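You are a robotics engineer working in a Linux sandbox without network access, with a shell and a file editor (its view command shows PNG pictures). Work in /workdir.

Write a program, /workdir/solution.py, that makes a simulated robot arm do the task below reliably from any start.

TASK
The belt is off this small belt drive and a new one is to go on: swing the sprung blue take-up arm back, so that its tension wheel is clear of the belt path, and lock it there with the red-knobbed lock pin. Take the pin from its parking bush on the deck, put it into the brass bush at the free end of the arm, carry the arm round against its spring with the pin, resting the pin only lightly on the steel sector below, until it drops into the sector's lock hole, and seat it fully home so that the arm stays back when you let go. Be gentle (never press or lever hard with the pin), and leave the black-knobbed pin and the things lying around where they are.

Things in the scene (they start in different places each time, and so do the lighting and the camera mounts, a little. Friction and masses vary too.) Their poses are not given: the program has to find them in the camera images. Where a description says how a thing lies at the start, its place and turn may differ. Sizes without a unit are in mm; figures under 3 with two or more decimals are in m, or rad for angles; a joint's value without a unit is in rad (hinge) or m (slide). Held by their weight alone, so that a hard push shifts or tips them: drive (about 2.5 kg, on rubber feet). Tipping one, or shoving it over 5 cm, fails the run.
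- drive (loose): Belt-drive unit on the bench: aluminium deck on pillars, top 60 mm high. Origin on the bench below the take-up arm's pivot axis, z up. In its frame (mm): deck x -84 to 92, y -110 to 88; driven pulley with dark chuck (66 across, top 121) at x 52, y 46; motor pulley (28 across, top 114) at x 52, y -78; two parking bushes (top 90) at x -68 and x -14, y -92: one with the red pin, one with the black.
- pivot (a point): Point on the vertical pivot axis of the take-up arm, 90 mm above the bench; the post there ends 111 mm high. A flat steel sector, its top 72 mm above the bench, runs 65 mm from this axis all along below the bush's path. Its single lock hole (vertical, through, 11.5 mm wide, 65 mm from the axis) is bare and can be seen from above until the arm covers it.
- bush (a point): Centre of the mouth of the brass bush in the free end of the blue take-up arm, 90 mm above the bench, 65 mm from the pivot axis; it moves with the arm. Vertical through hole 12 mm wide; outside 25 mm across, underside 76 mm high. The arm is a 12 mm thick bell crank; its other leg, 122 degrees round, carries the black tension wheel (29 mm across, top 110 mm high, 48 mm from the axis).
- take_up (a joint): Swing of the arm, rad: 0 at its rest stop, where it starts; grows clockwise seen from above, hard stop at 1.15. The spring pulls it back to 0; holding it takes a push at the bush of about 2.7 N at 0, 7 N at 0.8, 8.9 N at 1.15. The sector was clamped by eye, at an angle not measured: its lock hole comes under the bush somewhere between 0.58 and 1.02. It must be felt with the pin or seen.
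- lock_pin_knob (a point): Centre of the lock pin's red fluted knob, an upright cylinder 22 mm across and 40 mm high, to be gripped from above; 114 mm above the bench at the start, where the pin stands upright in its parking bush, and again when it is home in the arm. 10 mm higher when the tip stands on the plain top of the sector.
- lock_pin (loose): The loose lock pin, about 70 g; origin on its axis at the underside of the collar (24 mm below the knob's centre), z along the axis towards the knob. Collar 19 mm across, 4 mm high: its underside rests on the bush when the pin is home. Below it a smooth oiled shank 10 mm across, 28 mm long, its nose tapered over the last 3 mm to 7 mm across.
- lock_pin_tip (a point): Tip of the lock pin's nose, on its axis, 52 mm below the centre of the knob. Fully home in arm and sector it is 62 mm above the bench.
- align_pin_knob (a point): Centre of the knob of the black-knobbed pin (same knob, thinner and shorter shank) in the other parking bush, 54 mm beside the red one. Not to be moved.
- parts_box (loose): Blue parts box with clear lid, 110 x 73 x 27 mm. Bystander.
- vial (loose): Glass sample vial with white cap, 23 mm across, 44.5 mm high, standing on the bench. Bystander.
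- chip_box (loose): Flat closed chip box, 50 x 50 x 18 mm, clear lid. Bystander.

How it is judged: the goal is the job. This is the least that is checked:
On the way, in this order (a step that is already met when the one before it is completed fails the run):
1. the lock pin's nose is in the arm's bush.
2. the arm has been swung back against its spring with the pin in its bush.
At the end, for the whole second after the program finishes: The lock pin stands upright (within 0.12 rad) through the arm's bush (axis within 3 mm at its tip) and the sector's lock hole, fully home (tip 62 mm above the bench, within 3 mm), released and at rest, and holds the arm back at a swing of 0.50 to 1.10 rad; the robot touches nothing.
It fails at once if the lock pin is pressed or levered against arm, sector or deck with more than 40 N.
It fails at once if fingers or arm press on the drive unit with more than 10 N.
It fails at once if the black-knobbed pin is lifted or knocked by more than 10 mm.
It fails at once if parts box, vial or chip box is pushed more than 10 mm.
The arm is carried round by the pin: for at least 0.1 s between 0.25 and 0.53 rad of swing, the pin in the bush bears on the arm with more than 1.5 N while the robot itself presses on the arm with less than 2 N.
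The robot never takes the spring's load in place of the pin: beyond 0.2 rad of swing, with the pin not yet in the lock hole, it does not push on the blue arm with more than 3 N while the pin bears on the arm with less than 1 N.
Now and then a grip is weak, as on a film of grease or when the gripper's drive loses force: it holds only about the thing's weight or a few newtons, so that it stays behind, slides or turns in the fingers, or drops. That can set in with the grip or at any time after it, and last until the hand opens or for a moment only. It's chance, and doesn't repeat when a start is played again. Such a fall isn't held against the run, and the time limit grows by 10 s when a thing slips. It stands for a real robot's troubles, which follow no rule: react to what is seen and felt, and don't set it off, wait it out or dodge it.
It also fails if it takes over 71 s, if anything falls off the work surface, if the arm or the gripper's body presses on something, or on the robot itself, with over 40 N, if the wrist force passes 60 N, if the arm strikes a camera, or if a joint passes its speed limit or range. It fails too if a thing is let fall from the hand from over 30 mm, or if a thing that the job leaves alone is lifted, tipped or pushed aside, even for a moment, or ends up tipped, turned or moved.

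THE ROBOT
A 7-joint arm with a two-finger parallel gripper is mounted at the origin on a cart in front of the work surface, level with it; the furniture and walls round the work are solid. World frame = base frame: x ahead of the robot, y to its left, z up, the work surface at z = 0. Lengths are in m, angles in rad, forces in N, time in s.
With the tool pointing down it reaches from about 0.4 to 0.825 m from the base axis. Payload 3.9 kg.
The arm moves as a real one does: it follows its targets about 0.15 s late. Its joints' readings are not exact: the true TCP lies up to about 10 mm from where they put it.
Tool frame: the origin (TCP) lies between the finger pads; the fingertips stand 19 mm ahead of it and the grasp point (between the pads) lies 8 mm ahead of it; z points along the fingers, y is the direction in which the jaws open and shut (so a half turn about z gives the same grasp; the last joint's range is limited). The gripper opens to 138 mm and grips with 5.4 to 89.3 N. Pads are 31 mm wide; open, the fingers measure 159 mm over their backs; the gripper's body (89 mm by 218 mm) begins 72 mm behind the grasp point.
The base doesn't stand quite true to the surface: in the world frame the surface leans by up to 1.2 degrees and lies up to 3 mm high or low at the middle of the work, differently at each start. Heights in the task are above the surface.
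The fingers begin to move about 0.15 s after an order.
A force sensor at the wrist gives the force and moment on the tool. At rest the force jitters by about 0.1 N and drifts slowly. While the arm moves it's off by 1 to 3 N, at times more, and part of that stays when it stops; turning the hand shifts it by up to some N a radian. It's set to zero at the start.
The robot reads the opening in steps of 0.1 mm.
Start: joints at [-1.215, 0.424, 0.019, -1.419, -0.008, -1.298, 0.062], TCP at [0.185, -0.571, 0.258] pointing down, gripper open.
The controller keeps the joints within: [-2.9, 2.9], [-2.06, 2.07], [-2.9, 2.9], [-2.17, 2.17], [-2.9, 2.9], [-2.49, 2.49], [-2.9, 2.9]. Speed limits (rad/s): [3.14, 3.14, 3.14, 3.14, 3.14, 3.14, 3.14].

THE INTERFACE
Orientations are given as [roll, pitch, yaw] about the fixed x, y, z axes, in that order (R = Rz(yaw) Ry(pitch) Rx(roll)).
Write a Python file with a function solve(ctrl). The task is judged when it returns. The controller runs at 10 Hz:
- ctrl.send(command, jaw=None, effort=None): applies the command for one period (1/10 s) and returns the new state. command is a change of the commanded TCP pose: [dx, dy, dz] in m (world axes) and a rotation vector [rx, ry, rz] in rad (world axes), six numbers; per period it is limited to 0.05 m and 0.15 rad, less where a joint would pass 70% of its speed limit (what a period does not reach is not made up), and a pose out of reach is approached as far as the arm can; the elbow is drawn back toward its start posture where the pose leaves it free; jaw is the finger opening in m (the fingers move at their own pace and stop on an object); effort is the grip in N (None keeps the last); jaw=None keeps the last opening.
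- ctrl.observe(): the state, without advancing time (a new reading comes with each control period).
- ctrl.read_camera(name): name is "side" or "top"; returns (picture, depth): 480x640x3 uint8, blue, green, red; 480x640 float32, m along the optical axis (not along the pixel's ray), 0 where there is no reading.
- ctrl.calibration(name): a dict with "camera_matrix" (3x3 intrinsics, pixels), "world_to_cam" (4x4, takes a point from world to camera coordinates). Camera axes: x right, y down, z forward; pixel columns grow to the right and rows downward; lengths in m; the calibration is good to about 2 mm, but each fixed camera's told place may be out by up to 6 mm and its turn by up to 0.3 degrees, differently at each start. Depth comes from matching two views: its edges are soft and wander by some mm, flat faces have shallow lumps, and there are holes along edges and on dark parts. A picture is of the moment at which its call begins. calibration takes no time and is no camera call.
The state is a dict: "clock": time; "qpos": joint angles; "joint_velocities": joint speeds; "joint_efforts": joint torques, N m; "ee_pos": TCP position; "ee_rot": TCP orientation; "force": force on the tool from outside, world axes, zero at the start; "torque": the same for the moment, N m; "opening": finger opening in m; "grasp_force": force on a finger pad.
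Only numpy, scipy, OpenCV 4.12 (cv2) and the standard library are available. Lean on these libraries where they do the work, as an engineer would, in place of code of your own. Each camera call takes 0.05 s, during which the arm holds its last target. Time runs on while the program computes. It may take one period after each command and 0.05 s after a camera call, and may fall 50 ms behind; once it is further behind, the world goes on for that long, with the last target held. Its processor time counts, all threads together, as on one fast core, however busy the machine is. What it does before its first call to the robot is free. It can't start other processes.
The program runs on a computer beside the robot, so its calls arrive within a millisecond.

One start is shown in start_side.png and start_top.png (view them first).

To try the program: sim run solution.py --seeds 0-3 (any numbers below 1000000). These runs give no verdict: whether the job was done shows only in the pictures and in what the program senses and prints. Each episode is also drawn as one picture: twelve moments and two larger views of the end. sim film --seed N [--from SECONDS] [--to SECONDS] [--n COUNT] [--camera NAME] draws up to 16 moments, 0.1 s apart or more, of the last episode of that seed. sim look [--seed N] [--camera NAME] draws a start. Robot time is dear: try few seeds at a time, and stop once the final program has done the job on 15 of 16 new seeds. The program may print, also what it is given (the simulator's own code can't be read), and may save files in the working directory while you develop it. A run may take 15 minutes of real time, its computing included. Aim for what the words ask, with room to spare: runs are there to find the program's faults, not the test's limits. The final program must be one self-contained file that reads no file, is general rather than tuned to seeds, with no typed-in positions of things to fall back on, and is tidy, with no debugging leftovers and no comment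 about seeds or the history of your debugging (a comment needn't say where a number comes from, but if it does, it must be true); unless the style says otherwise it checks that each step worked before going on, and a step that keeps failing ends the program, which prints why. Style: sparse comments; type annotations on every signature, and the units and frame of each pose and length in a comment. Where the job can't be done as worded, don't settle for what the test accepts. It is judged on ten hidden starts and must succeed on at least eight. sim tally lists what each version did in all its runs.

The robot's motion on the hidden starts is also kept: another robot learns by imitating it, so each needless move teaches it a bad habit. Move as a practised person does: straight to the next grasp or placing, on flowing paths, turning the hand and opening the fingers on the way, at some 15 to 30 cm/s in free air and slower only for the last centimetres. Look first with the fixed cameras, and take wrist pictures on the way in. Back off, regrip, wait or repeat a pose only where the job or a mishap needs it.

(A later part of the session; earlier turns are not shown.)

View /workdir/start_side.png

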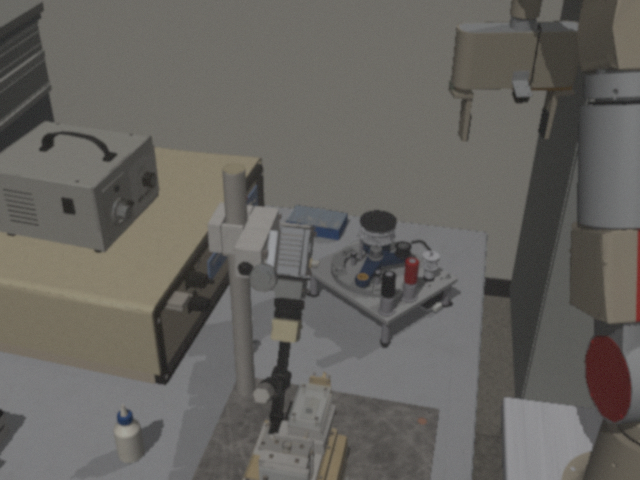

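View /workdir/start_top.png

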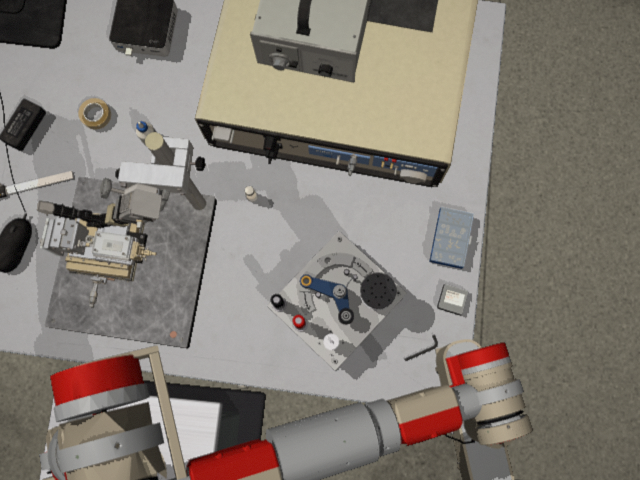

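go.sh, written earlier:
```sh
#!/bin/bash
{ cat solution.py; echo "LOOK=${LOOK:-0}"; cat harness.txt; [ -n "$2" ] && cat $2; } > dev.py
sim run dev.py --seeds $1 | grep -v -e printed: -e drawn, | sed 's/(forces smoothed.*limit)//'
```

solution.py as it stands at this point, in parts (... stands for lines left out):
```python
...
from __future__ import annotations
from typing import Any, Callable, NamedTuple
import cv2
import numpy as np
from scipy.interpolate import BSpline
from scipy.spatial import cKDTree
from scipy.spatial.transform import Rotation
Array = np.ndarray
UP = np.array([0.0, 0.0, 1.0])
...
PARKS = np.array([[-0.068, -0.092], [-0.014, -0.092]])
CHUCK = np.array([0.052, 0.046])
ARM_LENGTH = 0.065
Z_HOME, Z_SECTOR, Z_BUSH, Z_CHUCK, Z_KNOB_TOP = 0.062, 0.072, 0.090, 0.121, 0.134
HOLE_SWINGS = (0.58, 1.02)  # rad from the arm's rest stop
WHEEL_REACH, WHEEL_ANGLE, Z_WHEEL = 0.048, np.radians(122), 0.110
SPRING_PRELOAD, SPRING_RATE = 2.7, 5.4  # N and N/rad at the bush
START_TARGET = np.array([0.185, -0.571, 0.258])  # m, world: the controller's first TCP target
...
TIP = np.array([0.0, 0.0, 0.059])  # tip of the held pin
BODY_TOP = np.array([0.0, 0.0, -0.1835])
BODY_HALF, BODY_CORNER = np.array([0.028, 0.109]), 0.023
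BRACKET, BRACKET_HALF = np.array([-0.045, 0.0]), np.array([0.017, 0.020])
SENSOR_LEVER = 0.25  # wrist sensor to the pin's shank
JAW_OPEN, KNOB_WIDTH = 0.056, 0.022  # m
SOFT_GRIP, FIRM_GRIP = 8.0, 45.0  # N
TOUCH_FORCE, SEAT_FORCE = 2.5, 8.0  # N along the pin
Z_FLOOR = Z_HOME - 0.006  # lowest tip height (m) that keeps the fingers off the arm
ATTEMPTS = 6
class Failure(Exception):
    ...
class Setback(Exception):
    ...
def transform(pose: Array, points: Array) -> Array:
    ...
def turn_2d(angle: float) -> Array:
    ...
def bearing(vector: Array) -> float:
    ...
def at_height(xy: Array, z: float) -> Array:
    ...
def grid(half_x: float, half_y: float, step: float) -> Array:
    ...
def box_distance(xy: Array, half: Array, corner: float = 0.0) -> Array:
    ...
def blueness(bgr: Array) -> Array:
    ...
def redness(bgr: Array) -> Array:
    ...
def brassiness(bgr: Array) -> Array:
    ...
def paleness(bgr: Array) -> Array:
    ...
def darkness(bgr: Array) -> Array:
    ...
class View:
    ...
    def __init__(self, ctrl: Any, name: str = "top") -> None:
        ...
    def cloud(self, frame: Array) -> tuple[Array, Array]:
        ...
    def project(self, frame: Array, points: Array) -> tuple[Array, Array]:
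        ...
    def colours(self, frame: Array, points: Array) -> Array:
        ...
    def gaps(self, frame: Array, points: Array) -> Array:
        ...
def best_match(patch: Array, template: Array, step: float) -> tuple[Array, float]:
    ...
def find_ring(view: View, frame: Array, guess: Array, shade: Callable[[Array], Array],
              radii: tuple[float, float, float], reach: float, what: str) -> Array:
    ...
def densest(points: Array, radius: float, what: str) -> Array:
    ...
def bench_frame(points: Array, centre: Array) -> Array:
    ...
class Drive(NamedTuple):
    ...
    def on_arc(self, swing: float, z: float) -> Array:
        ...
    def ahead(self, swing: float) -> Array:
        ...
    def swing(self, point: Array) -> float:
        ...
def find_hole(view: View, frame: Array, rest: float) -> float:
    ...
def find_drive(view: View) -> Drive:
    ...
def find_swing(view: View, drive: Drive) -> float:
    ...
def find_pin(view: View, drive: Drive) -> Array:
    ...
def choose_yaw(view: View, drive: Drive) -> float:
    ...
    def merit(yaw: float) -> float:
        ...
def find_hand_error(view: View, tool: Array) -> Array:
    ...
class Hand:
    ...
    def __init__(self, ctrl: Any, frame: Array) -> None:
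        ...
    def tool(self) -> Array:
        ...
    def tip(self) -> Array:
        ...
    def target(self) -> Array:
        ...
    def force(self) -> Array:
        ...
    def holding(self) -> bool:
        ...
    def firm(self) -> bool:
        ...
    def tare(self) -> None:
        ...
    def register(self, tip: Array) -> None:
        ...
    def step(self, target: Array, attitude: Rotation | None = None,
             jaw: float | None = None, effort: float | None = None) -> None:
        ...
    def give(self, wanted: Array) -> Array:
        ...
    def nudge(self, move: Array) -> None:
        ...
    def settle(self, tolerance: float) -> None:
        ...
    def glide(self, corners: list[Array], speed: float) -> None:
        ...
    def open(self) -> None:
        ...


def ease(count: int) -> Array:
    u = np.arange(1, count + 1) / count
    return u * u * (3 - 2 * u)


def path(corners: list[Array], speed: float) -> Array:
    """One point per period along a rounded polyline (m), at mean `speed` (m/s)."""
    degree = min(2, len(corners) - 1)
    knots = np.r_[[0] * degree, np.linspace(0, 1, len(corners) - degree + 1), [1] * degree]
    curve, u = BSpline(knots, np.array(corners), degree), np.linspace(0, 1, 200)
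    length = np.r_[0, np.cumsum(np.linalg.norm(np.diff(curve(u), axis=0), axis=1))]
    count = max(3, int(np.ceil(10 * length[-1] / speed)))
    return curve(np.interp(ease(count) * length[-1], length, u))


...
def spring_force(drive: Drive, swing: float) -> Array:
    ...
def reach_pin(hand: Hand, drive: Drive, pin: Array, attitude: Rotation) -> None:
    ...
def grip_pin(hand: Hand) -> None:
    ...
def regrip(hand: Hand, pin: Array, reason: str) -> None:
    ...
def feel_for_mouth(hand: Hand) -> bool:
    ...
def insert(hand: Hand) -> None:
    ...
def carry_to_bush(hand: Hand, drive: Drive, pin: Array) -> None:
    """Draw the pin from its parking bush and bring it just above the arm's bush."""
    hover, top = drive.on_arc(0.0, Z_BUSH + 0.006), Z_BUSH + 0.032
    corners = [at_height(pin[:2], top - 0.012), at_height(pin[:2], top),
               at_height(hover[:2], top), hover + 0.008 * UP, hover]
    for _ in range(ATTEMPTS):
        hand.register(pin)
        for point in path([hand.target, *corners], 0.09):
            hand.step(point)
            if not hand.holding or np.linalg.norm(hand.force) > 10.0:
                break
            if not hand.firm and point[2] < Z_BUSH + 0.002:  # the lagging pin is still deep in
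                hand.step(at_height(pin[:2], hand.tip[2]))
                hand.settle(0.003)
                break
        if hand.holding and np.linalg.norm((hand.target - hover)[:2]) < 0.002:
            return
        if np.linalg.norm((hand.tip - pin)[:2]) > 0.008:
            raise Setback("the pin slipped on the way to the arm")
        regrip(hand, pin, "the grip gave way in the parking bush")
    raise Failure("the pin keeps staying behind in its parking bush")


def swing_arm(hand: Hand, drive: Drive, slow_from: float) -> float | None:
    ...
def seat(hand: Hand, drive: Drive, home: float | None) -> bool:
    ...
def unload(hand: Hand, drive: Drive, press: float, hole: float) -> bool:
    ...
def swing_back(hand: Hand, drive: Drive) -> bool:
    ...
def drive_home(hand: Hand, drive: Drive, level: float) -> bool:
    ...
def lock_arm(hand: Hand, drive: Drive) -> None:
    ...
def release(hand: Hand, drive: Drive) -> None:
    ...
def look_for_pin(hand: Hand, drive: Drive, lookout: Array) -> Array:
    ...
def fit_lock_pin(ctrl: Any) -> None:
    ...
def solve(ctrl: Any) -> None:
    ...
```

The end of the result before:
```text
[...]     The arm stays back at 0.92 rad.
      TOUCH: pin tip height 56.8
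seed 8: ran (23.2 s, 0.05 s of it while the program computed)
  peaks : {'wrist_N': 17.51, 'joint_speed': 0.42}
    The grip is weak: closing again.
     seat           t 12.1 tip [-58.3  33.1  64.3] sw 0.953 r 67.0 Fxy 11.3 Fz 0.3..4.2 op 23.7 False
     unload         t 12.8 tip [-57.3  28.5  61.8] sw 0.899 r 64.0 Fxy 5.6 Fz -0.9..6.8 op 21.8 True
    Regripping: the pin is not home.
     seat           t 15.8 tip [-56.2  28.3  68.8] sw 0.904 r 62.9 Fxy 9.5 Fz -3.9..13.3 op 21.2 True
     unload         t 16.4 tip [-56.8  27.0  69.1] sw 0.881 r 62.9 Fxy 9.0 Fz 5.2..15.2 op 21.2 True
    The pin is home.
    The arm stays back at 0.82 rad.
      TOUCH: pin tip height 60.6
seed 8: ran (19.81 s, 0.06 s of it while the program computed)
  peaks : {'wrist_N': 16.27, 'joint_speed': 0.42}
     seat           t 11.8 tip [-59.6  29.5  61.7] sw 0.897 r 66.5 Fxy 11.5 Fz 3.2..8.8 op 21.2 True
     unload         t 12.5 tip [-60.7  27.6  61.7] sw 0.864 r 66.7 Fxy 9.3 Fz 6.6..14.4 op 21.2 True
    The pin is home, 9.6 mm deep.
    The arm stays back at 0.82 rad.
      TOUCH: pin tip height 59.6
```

```bash
cd /workdir; sim run solution.py --seeds 200-215 | sed 's/(forces smoothed.*limit)//' | grep -v printed; awk 'length>102' solution.py; grep -n -i -e seed -e debug solution.py
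```

```text
seed 200: ran (14.72 s, 0.07 s of it while the program computed)
  peaks : {'wrist_N': 14.87, 'joint_speed': 0.41}
    The pin is home, 9.6 mm deep.
    The arm stays back at 0.66 rad.
seed 201: ran (14.31 s, 0.06 s of it while the program computed)
  peaks : {'wrist_N': 14.89, 'joint_speed': 0.32}
    The pin is home, 9.7 mm deep.
    The arm stays back at 0.70 rad.
seed 202: ran (15.32 s, 0.07 s of it while the program computed)
  peaks : {'wrist_N': 16.14, 'joint_speed': 0.39}
    The pin is home, 9.4 mm deep.
    The arm stays back at 0.84 rad.
seed 203: ran (14.61 s, 0.06 s of it while the program computed)
  peaks : {'wrist_N': 13.99, 'joint_speed': 0.44}
    The pin is home, 9.8 mm deep.
    The arm stays back at 0.78 rad.
seed 204: ran (16.8 s, 0.05 s of it while the program computed)
  peaks : {'wrist_N': 13.51, 'joint_speed': 0.41}
    The pin is home, 9.4 mm deep.
    The arm stays back at 0.95 rad.
seed 205: ran (15.72 s, 0.07 s of it while the program computed)
  peaks : {'wrist_N': 15.68, 'joint_speed': 0.42}
    The pin is home, 9.4 mm deep.
    The arm stays back at 0.92 rad.
seed 206: ran (14.02 s, 0.07 s of it while the program computed)
  peaks : {'wrist_N': 15.39, 'joint_speed': 0.43}
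    The pin is home, 9.8 mm deep.
    The arm stays back at 0.57 rad.
seed 207: ran (15.12 s, 0.07 s of it while the program computed)
  peaks : {'wrist_N': 15.03, 'joint_speed': 0.44}
    The pin is home, 9.5 mm deep.
    The arm stays back at 0.84 rad.
seed 208: ran (11.4 s, 0.05 s of it while the program computed)
  peaks : {'wrist_N': 10.55, 'joint_speed': 0.42}
    Regripping: the grip gave way in the parking bush.
    Setback: the fingers missed the knob
    Stopped: the pin has fallen over and cannot be gripped upright
seed 209: ran (15.22 s, 0.07 s of it while the program computed)
  peaks : {'wrist_N': 14.29, 'joint_speed': 0.41}
    The pin is home, 9.3 mm deep.
    The arm stays back at 0.68 rad.
seed 210: ran (14.77 s, 0.12 s of it while the program computed)
  peaks : {'wrist_N': 15.07, 'joint_speed': 0.36}
    The pin is home, 9.6 mm deep.
    The arm stays back at 0.61 rad.
seed 211: ran (14.5 s, 0.05 s of it while the program computed)
  peaks : {'wrist_N': 16.64, 'joint_speed': 0.4}
    The pin is home, 9.8 mm deep.
    The arm stays back at 0.82 rad.
seed 212: ran (15.72 s, 0.07 s of it while the program computed)
  peaks : {'wrist_N': 16.1, 'joint_speed': 0.39}
    The pin is home, 9.6 mm deep.
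    The arm stays back at 0.93 rad.
seed 213: ran (14.5 s, 0.05 s of it while the program computed)
  peaks : {'wrist_N': 16.85, 'joint_speed': 0.36}
    The pin is home, 9.7 mm deep.
    The arm stays back at 0.82 rad.
seed 214: ran (14.22 s, 0.07 s of it while the program computed)
  peaks : {'wrist_N': 16.47, 'joint_speed': 0.35}
    The pin is home, 9.8 mm deep.
    The arm stays back at 0.76 rad.
seed 215: ran (14.52 s, 0.07 s of it while the program computed)
  peaks : {'wrist_N': 15.94, 'joint_speed': 0.38}
    The pin is home, 9.7 mm deep.
    The arm stays back at 0.93 rad.
seed 200 drawn, picture: /workdir/pics/film_78_200.png
seed 201 drawn, picture: /workdir/pics/film_78_201.png
seed 202 drawn, picture: /workdir/pics/film_78_202.png
seed 203 drawn, picture: /workdir/pics/film_78_203.png
seed 204 drawn, picture: /workdir/pics/film_78_204.png
seed 205 drawn, picture: /workdir/pics/film_78_205.png
seed 206 drawn, picture: /workdir/pics/film_78_206.png
seed 207 drawn, picture: /workdir/pics/film_78_207.png
seed 208 drawn, picture: /workdir/pics/film_78_208.png
seed 209 drawn, picture: /workdir/pics/film_78_209.png
seed 210 drawn, picture: /workdir/pics/film_78_210.png
seed 211 drawn, picture: /workdir/pics/film_78_211.png
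seed 212 drawn, picture: /workdir/pics/film_78_212.png
seed 213 drawn, picture: /workdir/pics/film_78_213.png
seed 214 drawn, picture: /workdir/pics/film_78_214.png
seed 215 drawn, picture: /workdir/pics/film_78_215.png
16 run
```

```bash
cd /workdir; sim film --seed 208 --from 3.8 --to 6.1 --n 16 --camera side; python3 - <<'E'
import cv2,numpy as np,glob
T=[cv2.resize(cv2.imread(f'pics/film_78_{s}.png')[800:1030,170:470],(450,345),interpolation=2) for s in range(200,216)]
cv2.imwrite('pics/s.png',np.vstack([np.hstack(T[i:i+4]) for i in range(0,16,4)]))
a=cv2.imread(glob.glob('pics/part_*_208.png')[0]);print(a.shape);h,w=a.shape[0]//4,a.shape[1]//4
T=[cv2.resize(a[i*h+int(.33*h):i*h+int(.75*h),j*w+int(.38*w):j*w+int(.72*w)],(440,410),interpolation=2) for i in range(4) for j in range(4)]
cv2.imwrite('pics/t.png',np.vstack([np.hstack(T[i:i+4]) for i in range(0,16,4)]))
E
```

View /workdir/pics/t.png

View /workdir/pics/s.png

```text
picture: /workdir/pics/part_1_208.png
(900, 1200, 3)
```

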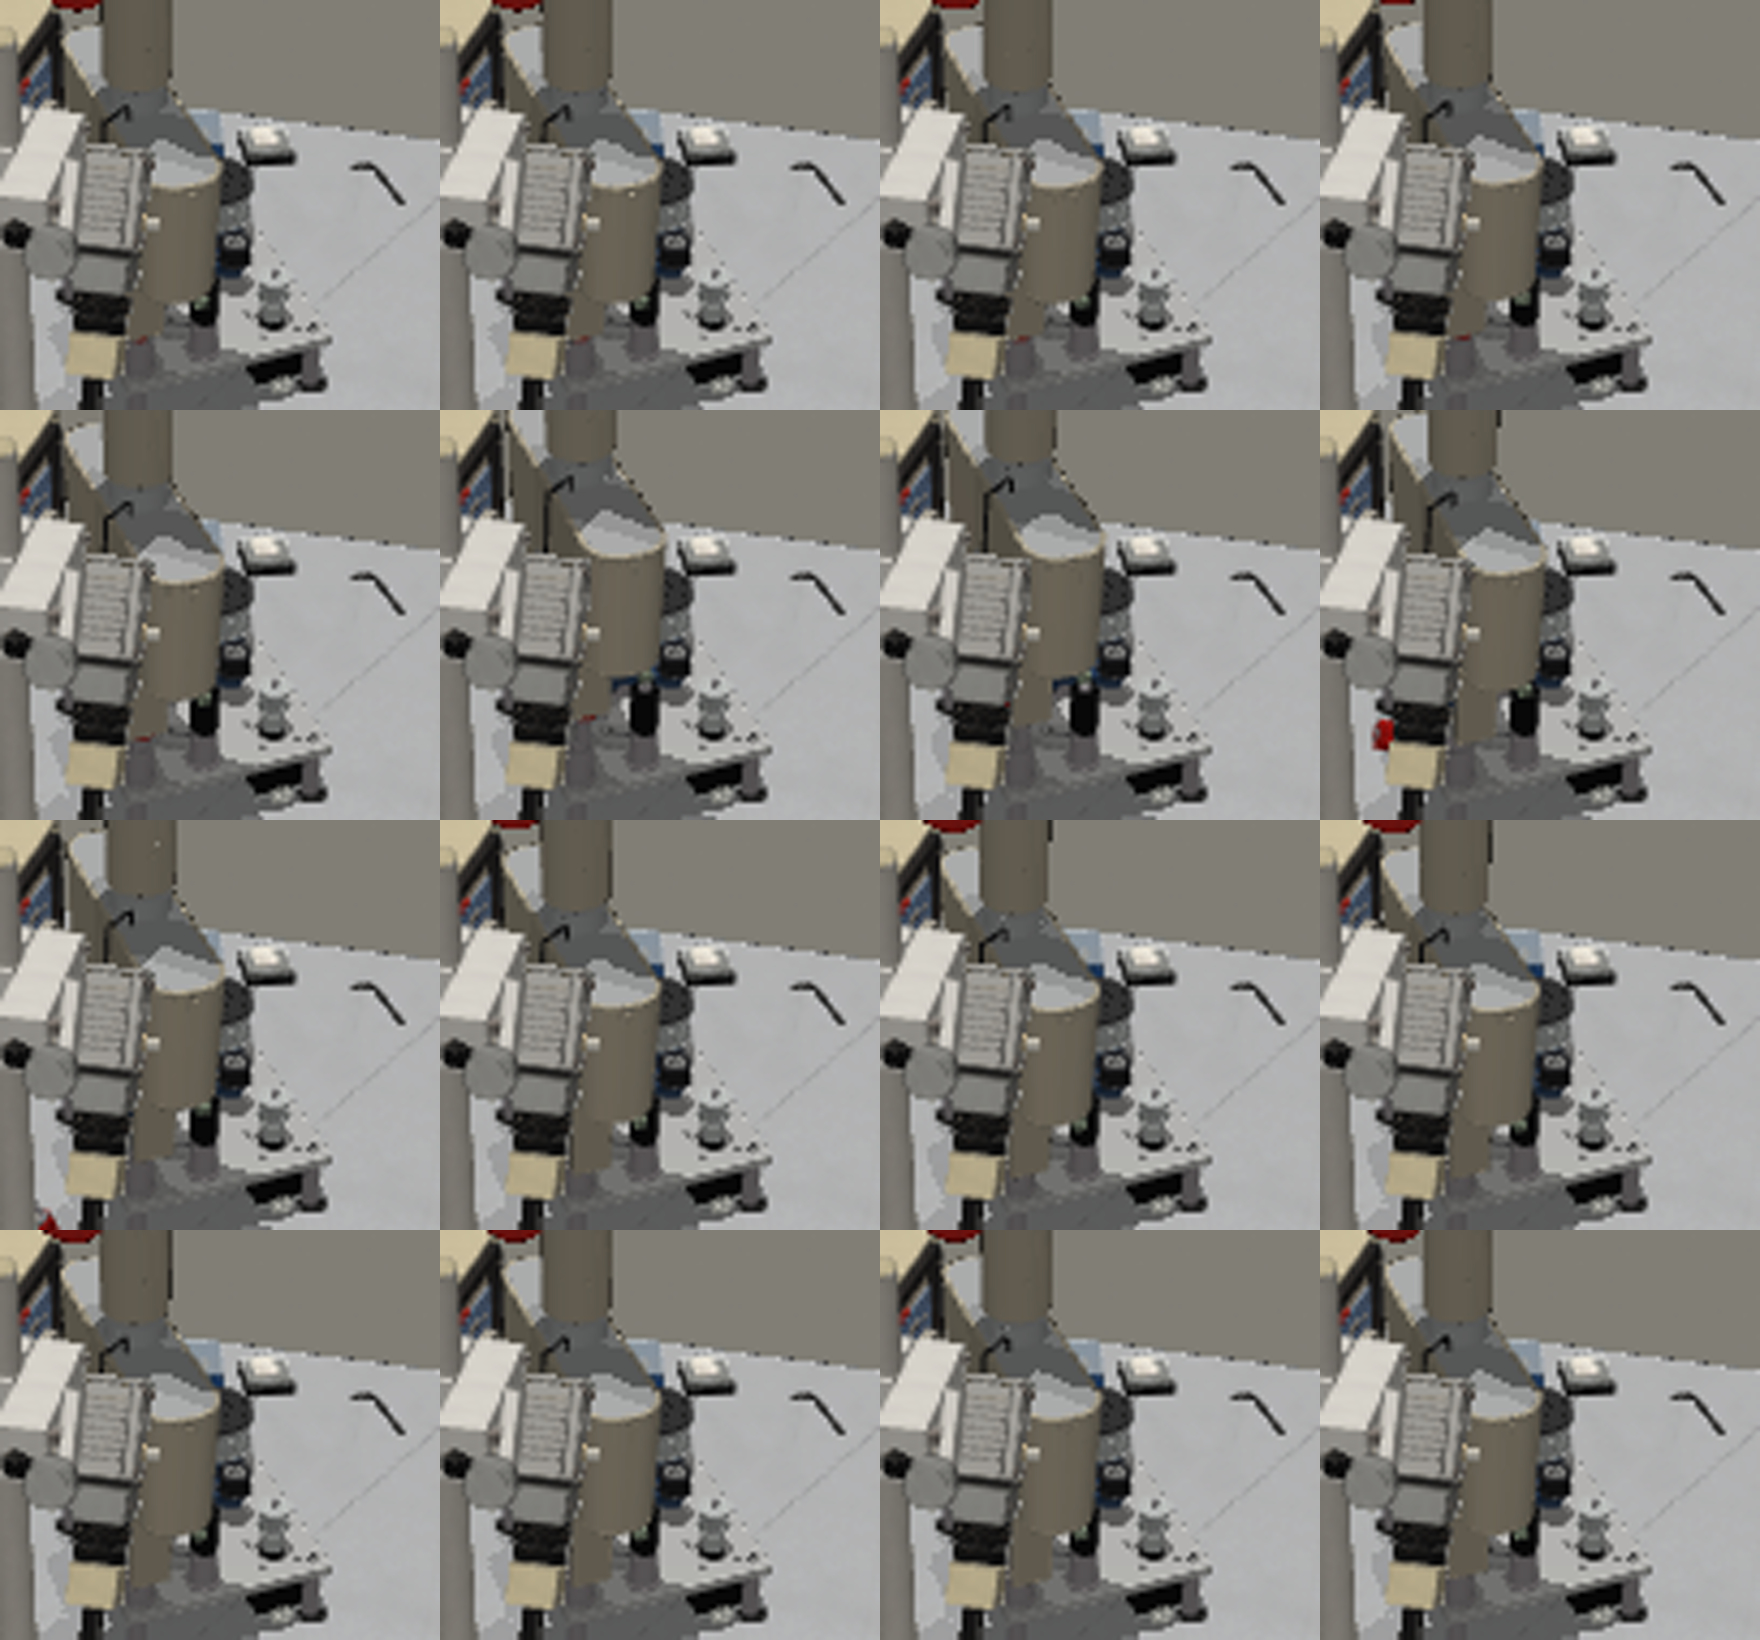

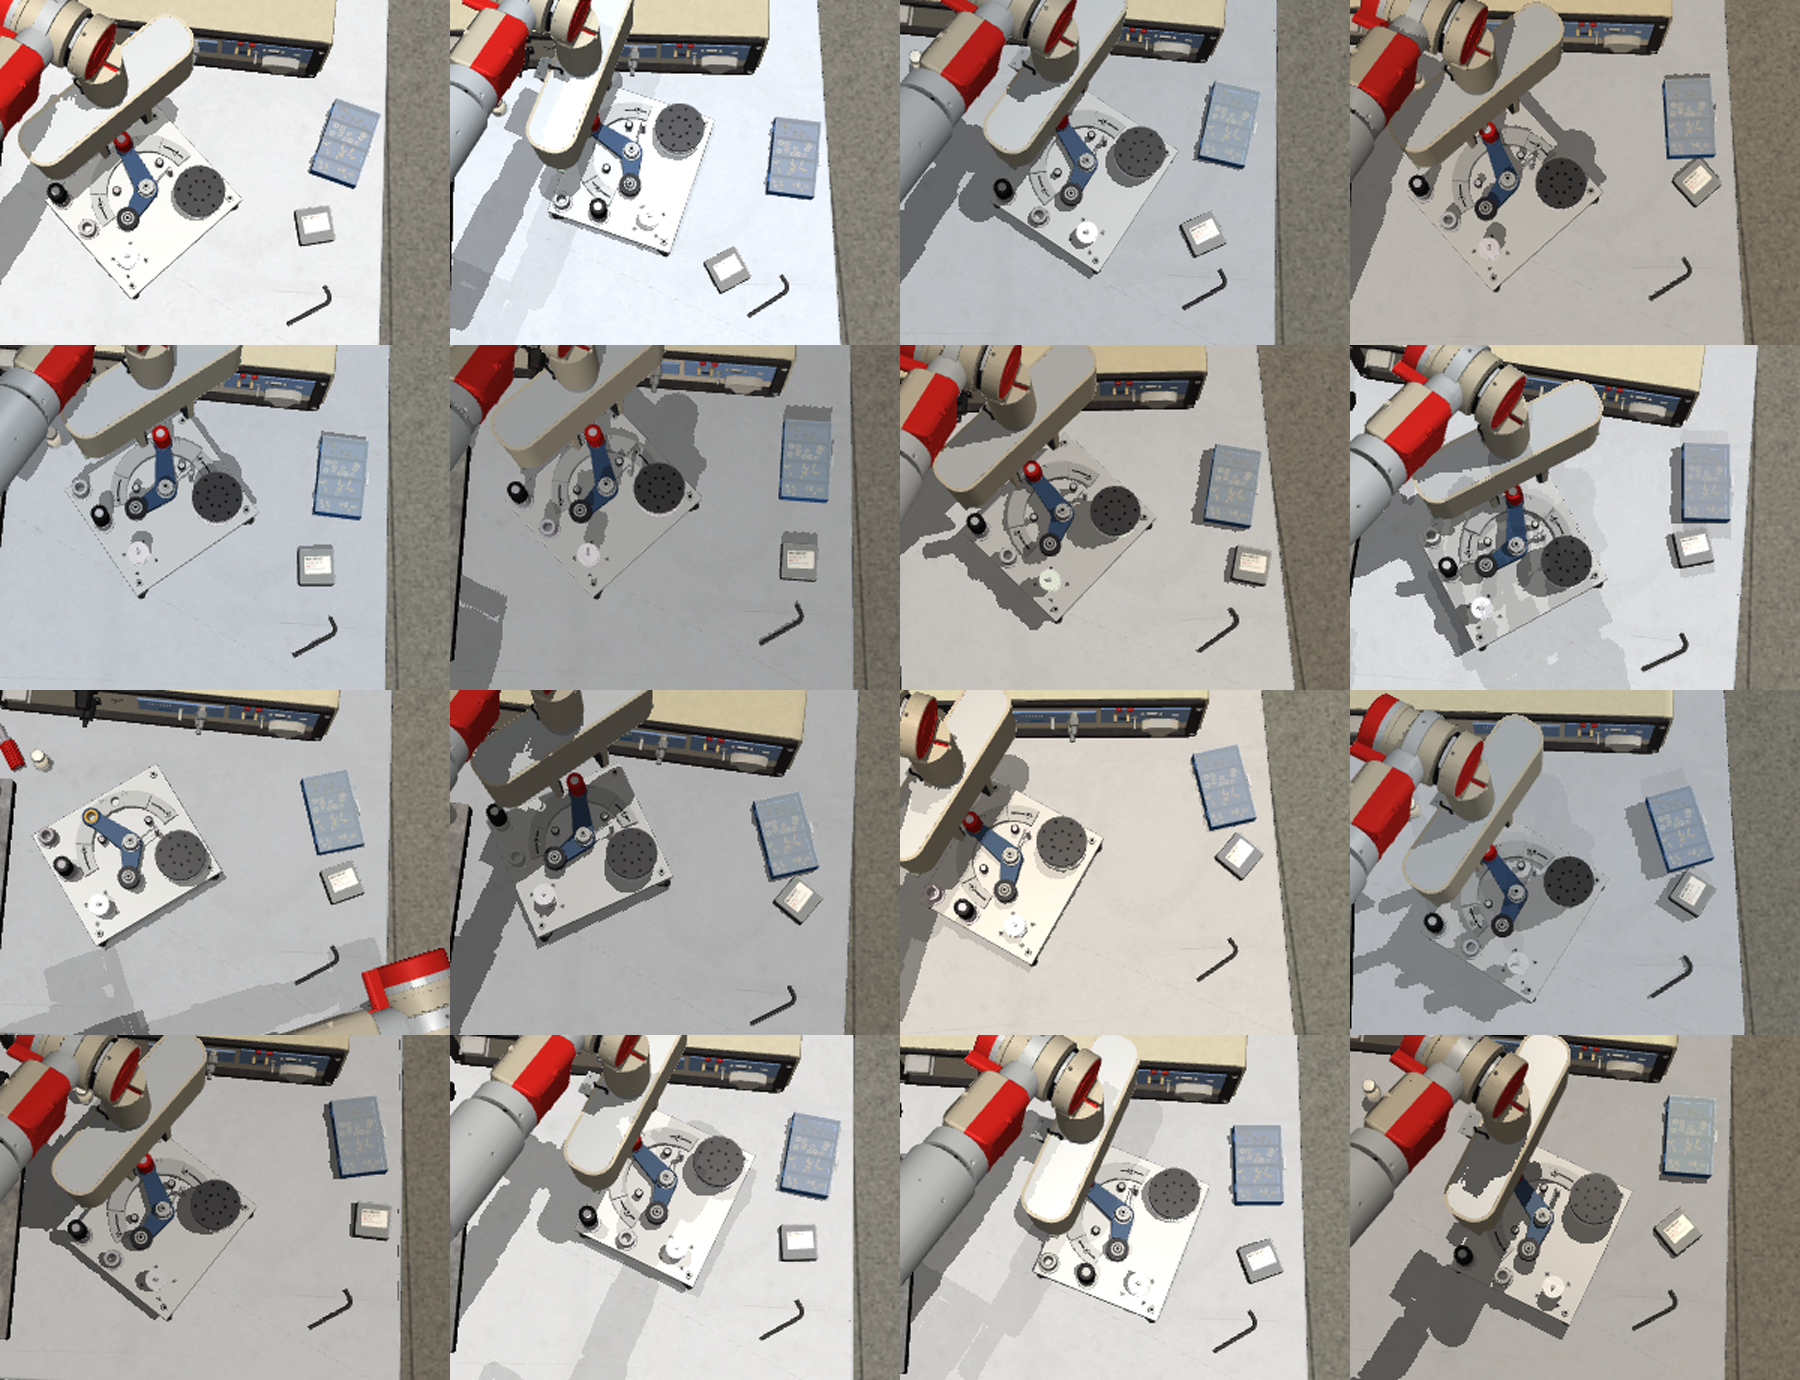

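```bash
cd /workdir; ./go.sh 208; L=$(ls -t data/log_* | head -1); sed -n 22,58p $L | sed -E 's/sw .* F/F/'
```

```text
seed 208: ran (11.5 s, 0.05 s of it while the program computed)
  peaks : {'wrist_N': 10.09, 'joint_speed': 0.42}
    drive [ 445.1 -274.6   -2.8] yaw -149 park -68 rest 205.2 hole 0.600 cpu 0.057
      choose_yaw 0.0 cpu 0.019
     handerr [ 3.4  3.5 -5.9] cpu 0.043
     reach_pin      t 3.5 tip [-68.3 -91.8  62.8] sw -0.491 r 114.4 Fxy 0.6 Fz -0.7..1.5 op 56.1 
     grip_pin       t 4.0 tip [-69.4 -93.4  61.5] sw -0.492 r 116.4 Fxy 0.8 Fz -0.1..2.2 op 21.2 
    Regripping: the grip gave way in the parking bush.
     grip_pin       t 6.7 tip [-67.5 -92.6  61.0] sw -0.502 r 114.6 Fxy 0.7 Fz -0.0..0.3 op 0.4 Setback('the fingers missed the knob')
     regrip         t 6.7 tip [-67.5 -92.6  61.0] sw -0.502 r 114.6 Fxy 0.9 Fz -0.8..2.9 op 0.4 Setback('the fingers missed the knob')
     carry_to_bush  t 6.7 tip [-67.5 -92.6  61.0] sw -0.502 r 114.6 Fxy 5.7 Fz -8.6..3.1 op 0.4 Setback('the fingers missed the knob')
    Setback: the fingers missed the knob
      find_pin Failure('the pin has fallen over and cannot be gripped upright') cpu 0.000
     look_for_pin   t 10.1 tip [372.1 113.8 203.6] sw -2.999 r 389.1 Fxy 1.9 Fz -4.3..1.4 op 56.1 Failure('the pin has fallen over and cannot be gripped upright')
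    Stopped: the pin has fallen over and cannot be gripped upright
    log 0458
1 run
reach_pi 2.3 cmd [-21.3 -70.1 159.3] tip [  6.9 -56.4 169.0] F [ 0.1 -0.0  0.1] op 56.1 g 0.0
reach_pi 2.4 cmd [-41.0 -79.4 154.0] tip [-14.8 -66.3 166.0] F [-0.1 -0.0  0.5] op 56.1 g 0.0
reach_pi 2.5 cmd [-58.9 -87.7 146.9] tip [-35.0 -76.0 161.3] F [-0.0 -0.1 -0.7] op 56.1 g 0.0
reach_pi 2.6 cmd [-68.0 -92.0 132.5] tip [-53.5 -84.4 154.5] F [-0.3 -0.2  0.6] op 56.1 g 0.0
reach_pi 2.7 cmd [-68.0 -92.0 115.0] tip [-65.7 -90.1 142.6] F [-0.4 -0.2  0.5] op 56.1 g 0.0
reach_pi 2.9 cmd [-66.3 -90.3  94.7] tip [-66.5 -89.3 116.6] F [ 0.1 -0.1  0.8] op 56.1 g 0.0
reach_pi 3.0 cmd [-67.3 -91.3  82.9] tip [-68.2 -89.9 103.0] F [-0.0 -0.1  0.5] op 56.1 g 0.0
reach_pi 3.0 cmd [-67.8 -91.8  73.8] tip [-68.4 -91.7  90.1] F [ 0.3 -0.5  0.8] op 56.1 g 0.0
reach_pi 3.1 cmd [-68.0 -92.0  67.2] tip [-67.3 -91.1  79.0] F [ 0.2 -0.2  1.0] op 56.1 g 0.0
reach_pi 3.2 cmd [-68.0 -92.0  63.3] tip [-66.0 -89.1  70.9] F [0.2 0.2 0.3] op 56.1 g 0.0
reach_pi 3.4 cmd [-68.0 -92.0  62.0] tip [-66.9 -90.4  65.5] F [ 0.0 -0.0 -0.1] op 56.1 g 0.0
reach_pi 3.5 cmd [-68.0 -92.0  62.0] tip [-68.3 -91.8  62.8] F [ 0.0 -0.0  0.1] op 56.1 g 0.0
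grip_pin 3.5 cmd [-68.0 -92.0  62.0] tip [-69.9 -93.1  62.0] F [ 0.0 -0.0 -0.1] op 56.1 g 0.0
grip_pin 3.6 cmd [-68.0 -92.0  62.0] tip [-71.6 -94.6  61.7] F [-0.5 -0.5  0.2] op 50.1 g 0.0
grip_pin 3.8 cmd [-68.0 -92.0  62.0] tip [-70.0 -93.6  61.6] F [ 0.6  0.4 -0.1] op 26.6 g 0.0
grip_pin 3.9 cmd [-67.8 -91.8  62.0] tip [-69.7 -93.3  61.5] F [0.3 0.5 0.7] op 21.7 g 8.0
grip_pin 4.0 cmd [-67.8 -91.8  62.0] tip [-69.4 -93.4  61.5] F [-0.4 -0.6  2.2] op 21.2 g 45.0
carry_to 4.0 cmd [-66.4 -90.5  64.0] tip [-67.9 -92.0  62.0] F [-1.4 -1.4  3.1] op 21.2 g 45.0
carry_to 4.2 cmd [-66.5 -90.7  68.5] tip [-67.7 -91.9  62.0] F [-2.3 -1.9  3.1] op 21.2 g 45.0
carry_to 4.2 cmd [-66.8 -90.9  75.4] tip [-67.0 -92.5  62.2] F [-3.2 -0.7 -1.3] op 21.2 g 45.0
carry_to 4.3 cmd [-67.1 -91.2  84.4] tip [-66.7 -92.6  67.7] F [-3.8 -0.3 -2.8] op 21.2 g 45.0
carry_to 4.5 cmd [-67.4 -91.5  95.1] tip [-64.9 -92.9  75.6] F [-5.4  1.9 -8.6] op 21.2 g 45.0
regrip   4.5 cmd [-67.4 -91.5  95.1] tip [-64.7 -92.5  87.7] F [-0.6  0.2  0.4] op 21.2 g 45.0
regrip   4.7 cmd [-64.9 -92.9  75.6] tip [-63.9 -92.3  91.7] F [ 0.9 -0.1  2.9] op 27.1 g 0.0
regrip   4.8 cmd [-64.9 -92.9  75.6] tip [-66.2 -87.8  87.9] F [0.4 0.5 2.0] op 49.0 g 0.0
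regrip   4.8 cmd [-65.7 -92.6  72.1] tip [-64.7 -87.7  81.6] F [ 0.6  0.5 -0.0] op 55.2 g 0.0
regrip   5.0 cmd [-67.2 -92.2  65.5] tip [-64.6 -88.5  76.1] F [0.6 0.5 0.2] op 55.9 g 0.0
regrip   5.0 cmd [-68.0 -92.0  62.0] tip [-66.2 -90.0  69.5] F [ 0.5  0.4 -0.2] op 55.9 g 0.0
regrip   5.2 cmd [-68.0 -92.0  62.0] tip [-68.1 -91.6  64.5] F [ 0.5  0.5 -0.6] op 56.1 g 0.0
regrip   5.2 cmd [-68.0 -92.0  62.0] tip [-69.8 -93.1  62.5] F [0.5 0.5 0.1] op 56.1 g 0.0
regrip   5.3 cmd [-68.0 -92.0  62.0] tip [-71.2 -94.5  61.9] F [ 0.3  0.4 -0.8] op 56.1 g 0.0
regrip   5.5 cmd [-68.0 -92.0  62.0] tip [-70.7 -93.9  61.7] F [ 0.6  0.6 -0.2] op 56.1 g 0.0
regrip   5.5 cmd [-68.0 -92.0  62.0] tip [-70.3 -93.8  61.6] F [ 0.5  0.5 -0.2] op 56.1 g 0.0
regrip   5.7 cmd [-68.0 -92.0  62.0] tip [-69.7 -93.3  61.5] F [ 0.5  0.5 -0.0] op 56.1 g 0.0
regrip   5.8 cmd [-68.0 -92.0  62.0] tip [-69.0 -92.9  61.5] F [ 0.5  0.5 -0.1] op 56.1 g 0.0
regrip   5.8 cmd [-68.0 -92.0  62.0] tip [-68.5 -92.6  61.4] F [0.5 0.5 0.0] op 56.1 g 0.0
grip_pin 6.0 cmd [-68.0 -92.0  62.0] tip [-68.2 -92.5  61.3] F [0.5 0.5 0.0] op 56.1 g 0.0
```

```bash
cd /workdir; python3 - <<'E'
s=open('solution.py').read()
a=s.index("        for point in path([hand.target, *corners], 0.09):");b=s.index("        if np.linalg.norm((hand.tip - pin)[:2]) > 0.008:")
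s=s[:a]+'''        for point in path([pin, *corners], 0.09):
            hand.step(point)
            if not hand.holding:
                break
            if not hand.firm and point[2] < Z_BUSH - 0.004:  # the lagging pin is still deep in
                hand.step(at_height(pin[:2], hand.tip[2]))
                hand.settle(0.003)
                break
            if hand.force[2] > 2 * TOUCH_FORCE and np.linalg.norm((point - hover)[:2]) < 0.002:
                return
            if np.linalg.norm(hand.force) > 25.0:
                hand.step(hand.tip)
                raise Failure("the pin is caught on the way to the arm")
        else:
            return
'''+s[b:]
open('solution.py','w').write(s)
E
./go.sh 208; grep ^carry data/log_0458.txt | head -8 | sed -E 's/sw .* F/F/'
```

```text
seed 208: ran (14.62 s, 0.07 s of it while the program computed)
  peaks : {'wrist_N': 14.37, 'joint_speed': 0.42}
    drive [ 445.1 -274.6   -2.8] yaw -149 park -68 rest 205.2 hole 0.600 cpu 0.061
      choose_yaw 0.0 cpu 0.020
     handerr [ 4.0  3.5 -4.7] cpu 0.042
     reach_pin      t 3.5 tip [-70.1 -93.1  63.0] sw -0.486 r 116.5 Fxy 0.9 Fz -0.3..1.8 op 56.1 
     grip_pin       t 4.0 tip [-69.1 -93.2  61.5] sw -0.494 r 116.0 Fxy 2.0 Fz 0.1..2.4 op 21.2 
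     carry_to_bush  t 5.6 tip [-60.8 -22.0 102.2] sw 0.092 r 64.7 Fxy 7.4 Fz -13.6..2.5 op 21.2 
     insert         t 7.8 tip [-59.1 -27.8  71.7] sw 0.000 r 65.3 Fxy 0.8 Fz -1.4..3.9 op 21.2 
     swing_arm      t 10.2 tip [-64.9   9.8  69.8] sw 0.590 r 65.6 Fxy 6.7 Fz -0.5..5.0 op 21.2 0.07119404272144345
     seat           t 11.6 tip [-64.9  11.4  61.5] sw 0.613 r 65.9 Fxy 9.3 Fz 1.9..9.9 op 21.2 True
     unload         t 12.3 tip [-65.3   9.5  61.6] sw 0.583 r 65.9 Fxy 8.0 Fz 6.2..13.9 op 21.2 True
    The pin is home, 9.7 mm deep.
      find_swing 0.5299999999999997 cpu 0.000
    The arm stays back at 0.53 rad.
     release        t 13.2 tip [-65.8   9.4 117.2] sw 0.581 r 66.5 Fxy 1.5 Fz -0.8..5.8 op 56.1 
    log 0458
1 run
carry_to 4.1 cmd [-68.0 -92.0  63.6] tip [-67.8 -92.0  62.0] F [-1.3 -1.7  2.5] op 21.2 g 44.9
carry_to 4.2 cmd [-68.0 -92.0  68.1] tip [-67.7 -92.0  62.0] F [-1.1 -0.7  0.9] op 21.2 g 44.9
carry_to 4.3 cmd [-68.0 -92.0  75.0] tip [-67.4 -92.3  62.1] F [-1.4  0.2 -1.4] op 21.2 g 44.9
carry_to 4.4 cmd [-68.0 -92.0  84.1] tip [-66.9 -93.5  67.2] F [-2.0  0.2 -2.2] op 21.2 g 44.9
carry_to 4.5 cmd [-68.0 -92.0  94.8] tip [-65.7 -93.0  75.0] F [ -6.3   3.9 -13.6] op 21.2 g 44.9
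carry_to 4.6 cmd [-68.0 -92.0 106.7] tip [-64.3 -92.4  87.7] F [-1.2 -0.3 -1.9] op 21.2 g 45.0
carry_to 4.7 cmd [-67.7 -90.0 118.6] tip [-63.5 -92.4 101.0] F [ 0.1 -0.0 -1.4] op 21.2 g 45.0
carry_to 4.8 cmd [-65.9 -77.4 121.4] tip [-65.1 -90.0 112.7] F [ 0.7 -0.2 -0.1] op 21.2 g 45.0
```

```bash
cd /workdir; python3 - <<'E'
s=open('solution.py').read()
def R(a,b):
    global s
    assert s.count(a)==1,a
    s=s.replace(a,b)
R('''def path(corners: list[Array], speed: float) -> Array:
    """One point per period along a rounded polyline (m), at mean `speed` (m/s)."""
''','''def path(corners: list[Array], speed: float, slow_below: float = 0.0) -> Array:
    """One point per period along a rounded polyline (m, drive frame).

    The mean speed is `speed` (m/s), and less than half of it below the height `slow_below` (m).
    """
''')
R('''    length = np.r_[0, np.cumsum(np.linalg.norm(np.diff(curve(u), axis=0), axis=1))]
''','''    steps = np.linalg.norm(np.diff(curve(u), axis=0), axis=1)
    length = np.r_[0, np.cumsum(steps * np.where(curve(u)[1:, 2] < slow_below, 2.5, 1.0))]
''')
R('''        for point in path([pin, *corners], 0.09):
            hand.step(point)
''','''        aside = np.zeros(3)
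        for point in path([pin, *corners], 0.1, slow_below=Z_BUSH + 0.008):
            in_bush = hand.tip[2] < Z_BUSH
            aside = aside + hand.give(np.zeros(3)) * [1, 1, 0] if in_bush else 0.5 * aside
            hand.step(point + aside)
''')
open('solution.py','w').write(s)
E
./go.sh 208; grep ^carry data/log_0458.txt | sed -E 's/sw .* F/F/'; ./go.sh 0-1 faults2.txt | grep -e seed -e peaks -e FAULT -e carry -e insert -e The -e Regr -e Stop
```

```text
seed 208: ran (15.0 s, 0.05 s of it while the program computed)
  peaks : {'wrist_N': 15.23, 'joint_speed': 0.42}
    drive [ 445.1 -274.6   -2.8] yaw -149 park -68 rest 205.2 hole 0.600 cpu 0.065
      choose_yaw 0.0 cpu 0.019
     handerr [ 3.4  3.5 -5.9] cpu 0.042
     reach_pin      t 3.5 tip [-68.3 -91.8  62.8] sw -0.491 r 114.4 Fxy 0.6 Fz -0.7..1.5 op 56.1 
     grip_pin       t 4.0 tip [-69.4 -93.4  61.5] sw -0.492 r 116.4 Fxy 0.8 Fz -0.1..2.2 op 21.2 
     carry_to_bush  t 6.0 tip [-64.1 -25.8  99.7] sw 0.057 r 69.1 Fxy 6.3 Fz -14.4..3.4 op 21.2 
     insert         t 8.2 tip [-60.0 -28.6  71.7] sw -0.005 r 66.5 Fxy 1.3 Fz -1.1..3.6 op 21.2 
     swing_arm      t 10.7 tip [-65.5   9.6  69.8] sw 0.584 r 66.2 Fxy 7.1 Fz -0.7..4.6 op 21.2 0.07121844263431444
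     seat           t 11.9 tip [-65.5  11.5  61.5] sw 0.614 r 66.5 Fxy 9.2 Fz 1.6..9.4 op 21.2 True
     unload         t 12.7 tip [-65.8   9.6  61.5] sw 0.584 r 66.5 Fxy 8.2 Fz 6.0..14.0 op 21.2 True
    The pin is home, 9.7 mm deep.
      find_swing 0.5299999999999997 cpu 0.000
    The arm stays back at 0.53 rad.
     release        t 13.6 tip [-66.8   9.2 117.1] sw 0.576 r 67.5 Fxy 1.9 Fz -1.0..6.8 op 56.1 
    log 0458
1 run
carry_to 4.0 cmd [-68.2 -92.3  62.6] tip [-67.9 -92.0  62.0] F [-1.2 -1.2  3.4] op 21.2 g 45.0
carry_to 4.2 cmd [-68.6 -92.7  64.2] tip [-67.9 -92.0  62.0] F [-0.3  0.0  2.2] op 21.2 g 45.0
carry_to 4.2 cmd [-68.5 -92.5  66.8] tip [-68.0 -92.0  62.0] F [0.2 0.4 1.1] op 21.2 g 45.0
carry_to 4.3 cmd [-68.4 -92.3  70.2] tip [-67.5 -92.5  62.1] F [ 0.2  0.8 -0.3] op 21.2 g 45.0
carry_to 4.5 cmd [-68.3 -92.1  74.4] tip [-67.1 -93.6  63.7] F [-1.0  1.7 -2.0] op 21.2 g 45.0
carry_to 4.5 cmd [-68.8 -91.6  79.1] tip [-67.0 -93.4  68.4] F [-1.8  2.0 -4.9] op 21.2 g 45.0
carry_to 4.7 cmd [-69.3 -91.1  84.3] tip [-66.1 -93.1  72.5] F [ -4.5   4.4 -14.4] op 21.2 g 45.0
carry_to 4.8 cmd [-70.7 -89.7  89.8] tip [-64.7 -92.6  78.8] F [-4.4 -1.7 -5.2] op 21.2 g 45.0
carry_to 4.8 cmd [-71.6 -91.3  95.6] tip [-64.3 -92.1  85.8] F [-3.6 -1.7 -6.5] op 21.2 g 45.0
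carry_to 5.0 cmd [-72.1 -91.7 107.8] tip [-63.3 -90.3  93.1] F [ 1.7  1.1 -3.2] op 21.2 g 45.0
carry_to 5.0 cmd [-69.4 -87.0 119.7] tip [-63.8 -88.3 103.8] F [ 1.4  1.1 -2.2] op 21.2 g 45.0
carry_to 5.2 cmd [-66.3 -72.9 121.7] tip [-65.6 -85.9 114.5] F [ 1.5  0.1 -0.1] op 21.2 g 45.0
carry_to 5.2 cmd [-63.8 -59.2 122.0] tip [-71.1 -78.6 121.8] F [ 0.3 -0.2  0.1] op 21.2 g 45.0
carry_to 5.3 cmd [-61.8 -46.4 121.5] tip [-74.9 -69.0 124.6] F [-0.5 -0.2 -0.6] op 21.2 g 45.0
carry_to 5.5 cmd [-60.0 -34.9 119.5] tip [-67.4 -53.6 123.5] F [ 0.8  0.7 -0.2] op 21.2 g 45.0
carry_to 5.5 cmd [-58.9 -27.7 113.2] tip [-61.6 -39.5 120.7] F [0.5 0.6 0.5] op 21.2 g 45.0
carry_to 5.7 cmd [-58.9 -27.7 104.6] tip [-57.4 -27.9 115.1] F [ 0.6  1.6 -1.4] op 21.2 g 45.0
carry_to 5.8 cmd [-58.8 -27.7  98.2] tip [-58.2 -27.2 108.5] F [ 0.3  0.3 -1.0] op 21.2 g 45.0
carry_to 5.8 cmd [-58.8 -27.7  96.6] tip [-62.5 -24.7 103.8] F [ 0.4  0.5 -0.0] op 21.2 g 45.0
carry_to 6.0 cmd [-58.8 -27.7  96.0] tip [-64.1 -25.8  99.7] F [ 0.5  0.5 -0.8] op 21.2 g 45.0
seed 0: ran (15.3 s, 0.05 s of it while the program computed)
  peaks : {'wrist_N': 16.64, 'joint_speed': 0.48}
    FAULT weak_lift
     carry_to_bush  t 5.8 tip [-62.2 -23.7 100.4] sw 0.077 r 66.5 Fxy 2.5 Fz -2.3..7.1 op 21.8 
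     insert         t 7.8 tip [-59.2 -28.6  71.9] sw -0.010 r 65.8 Fxy 0.9 Fz -1.3..3.7 op 21.8 
    Regripping: the pin is weakly held or has slid in the fingers.
    The pin is home, 10.0 mm deep.
    The arm stays back at 0.60 rad.
seed 1: ran (17.92 s, 0.07 s of it while the program computed)
  peaks : {'wrist_N': 16.89, 'joint_speed': 0.31}
    FAULT weak_early
    Regripping: the grip gave way in the parking bush.
     carry_to_bush  t 8.1 tip [-62.7 -23.6  99.3] sw 0.086 r 67.0 Fxy 1.9 Fz -2.5..2.5 op 21.2 
     insert         t 10.5 tip [-58.9 -27.9  71.3] sw 0.004 r 65.1 Fxy 0.8 Fz -1.2..4.1 op 21.2 
    The pin is home, 9.7 mm deep.
    The arm stays back at 0.83 rad.
```

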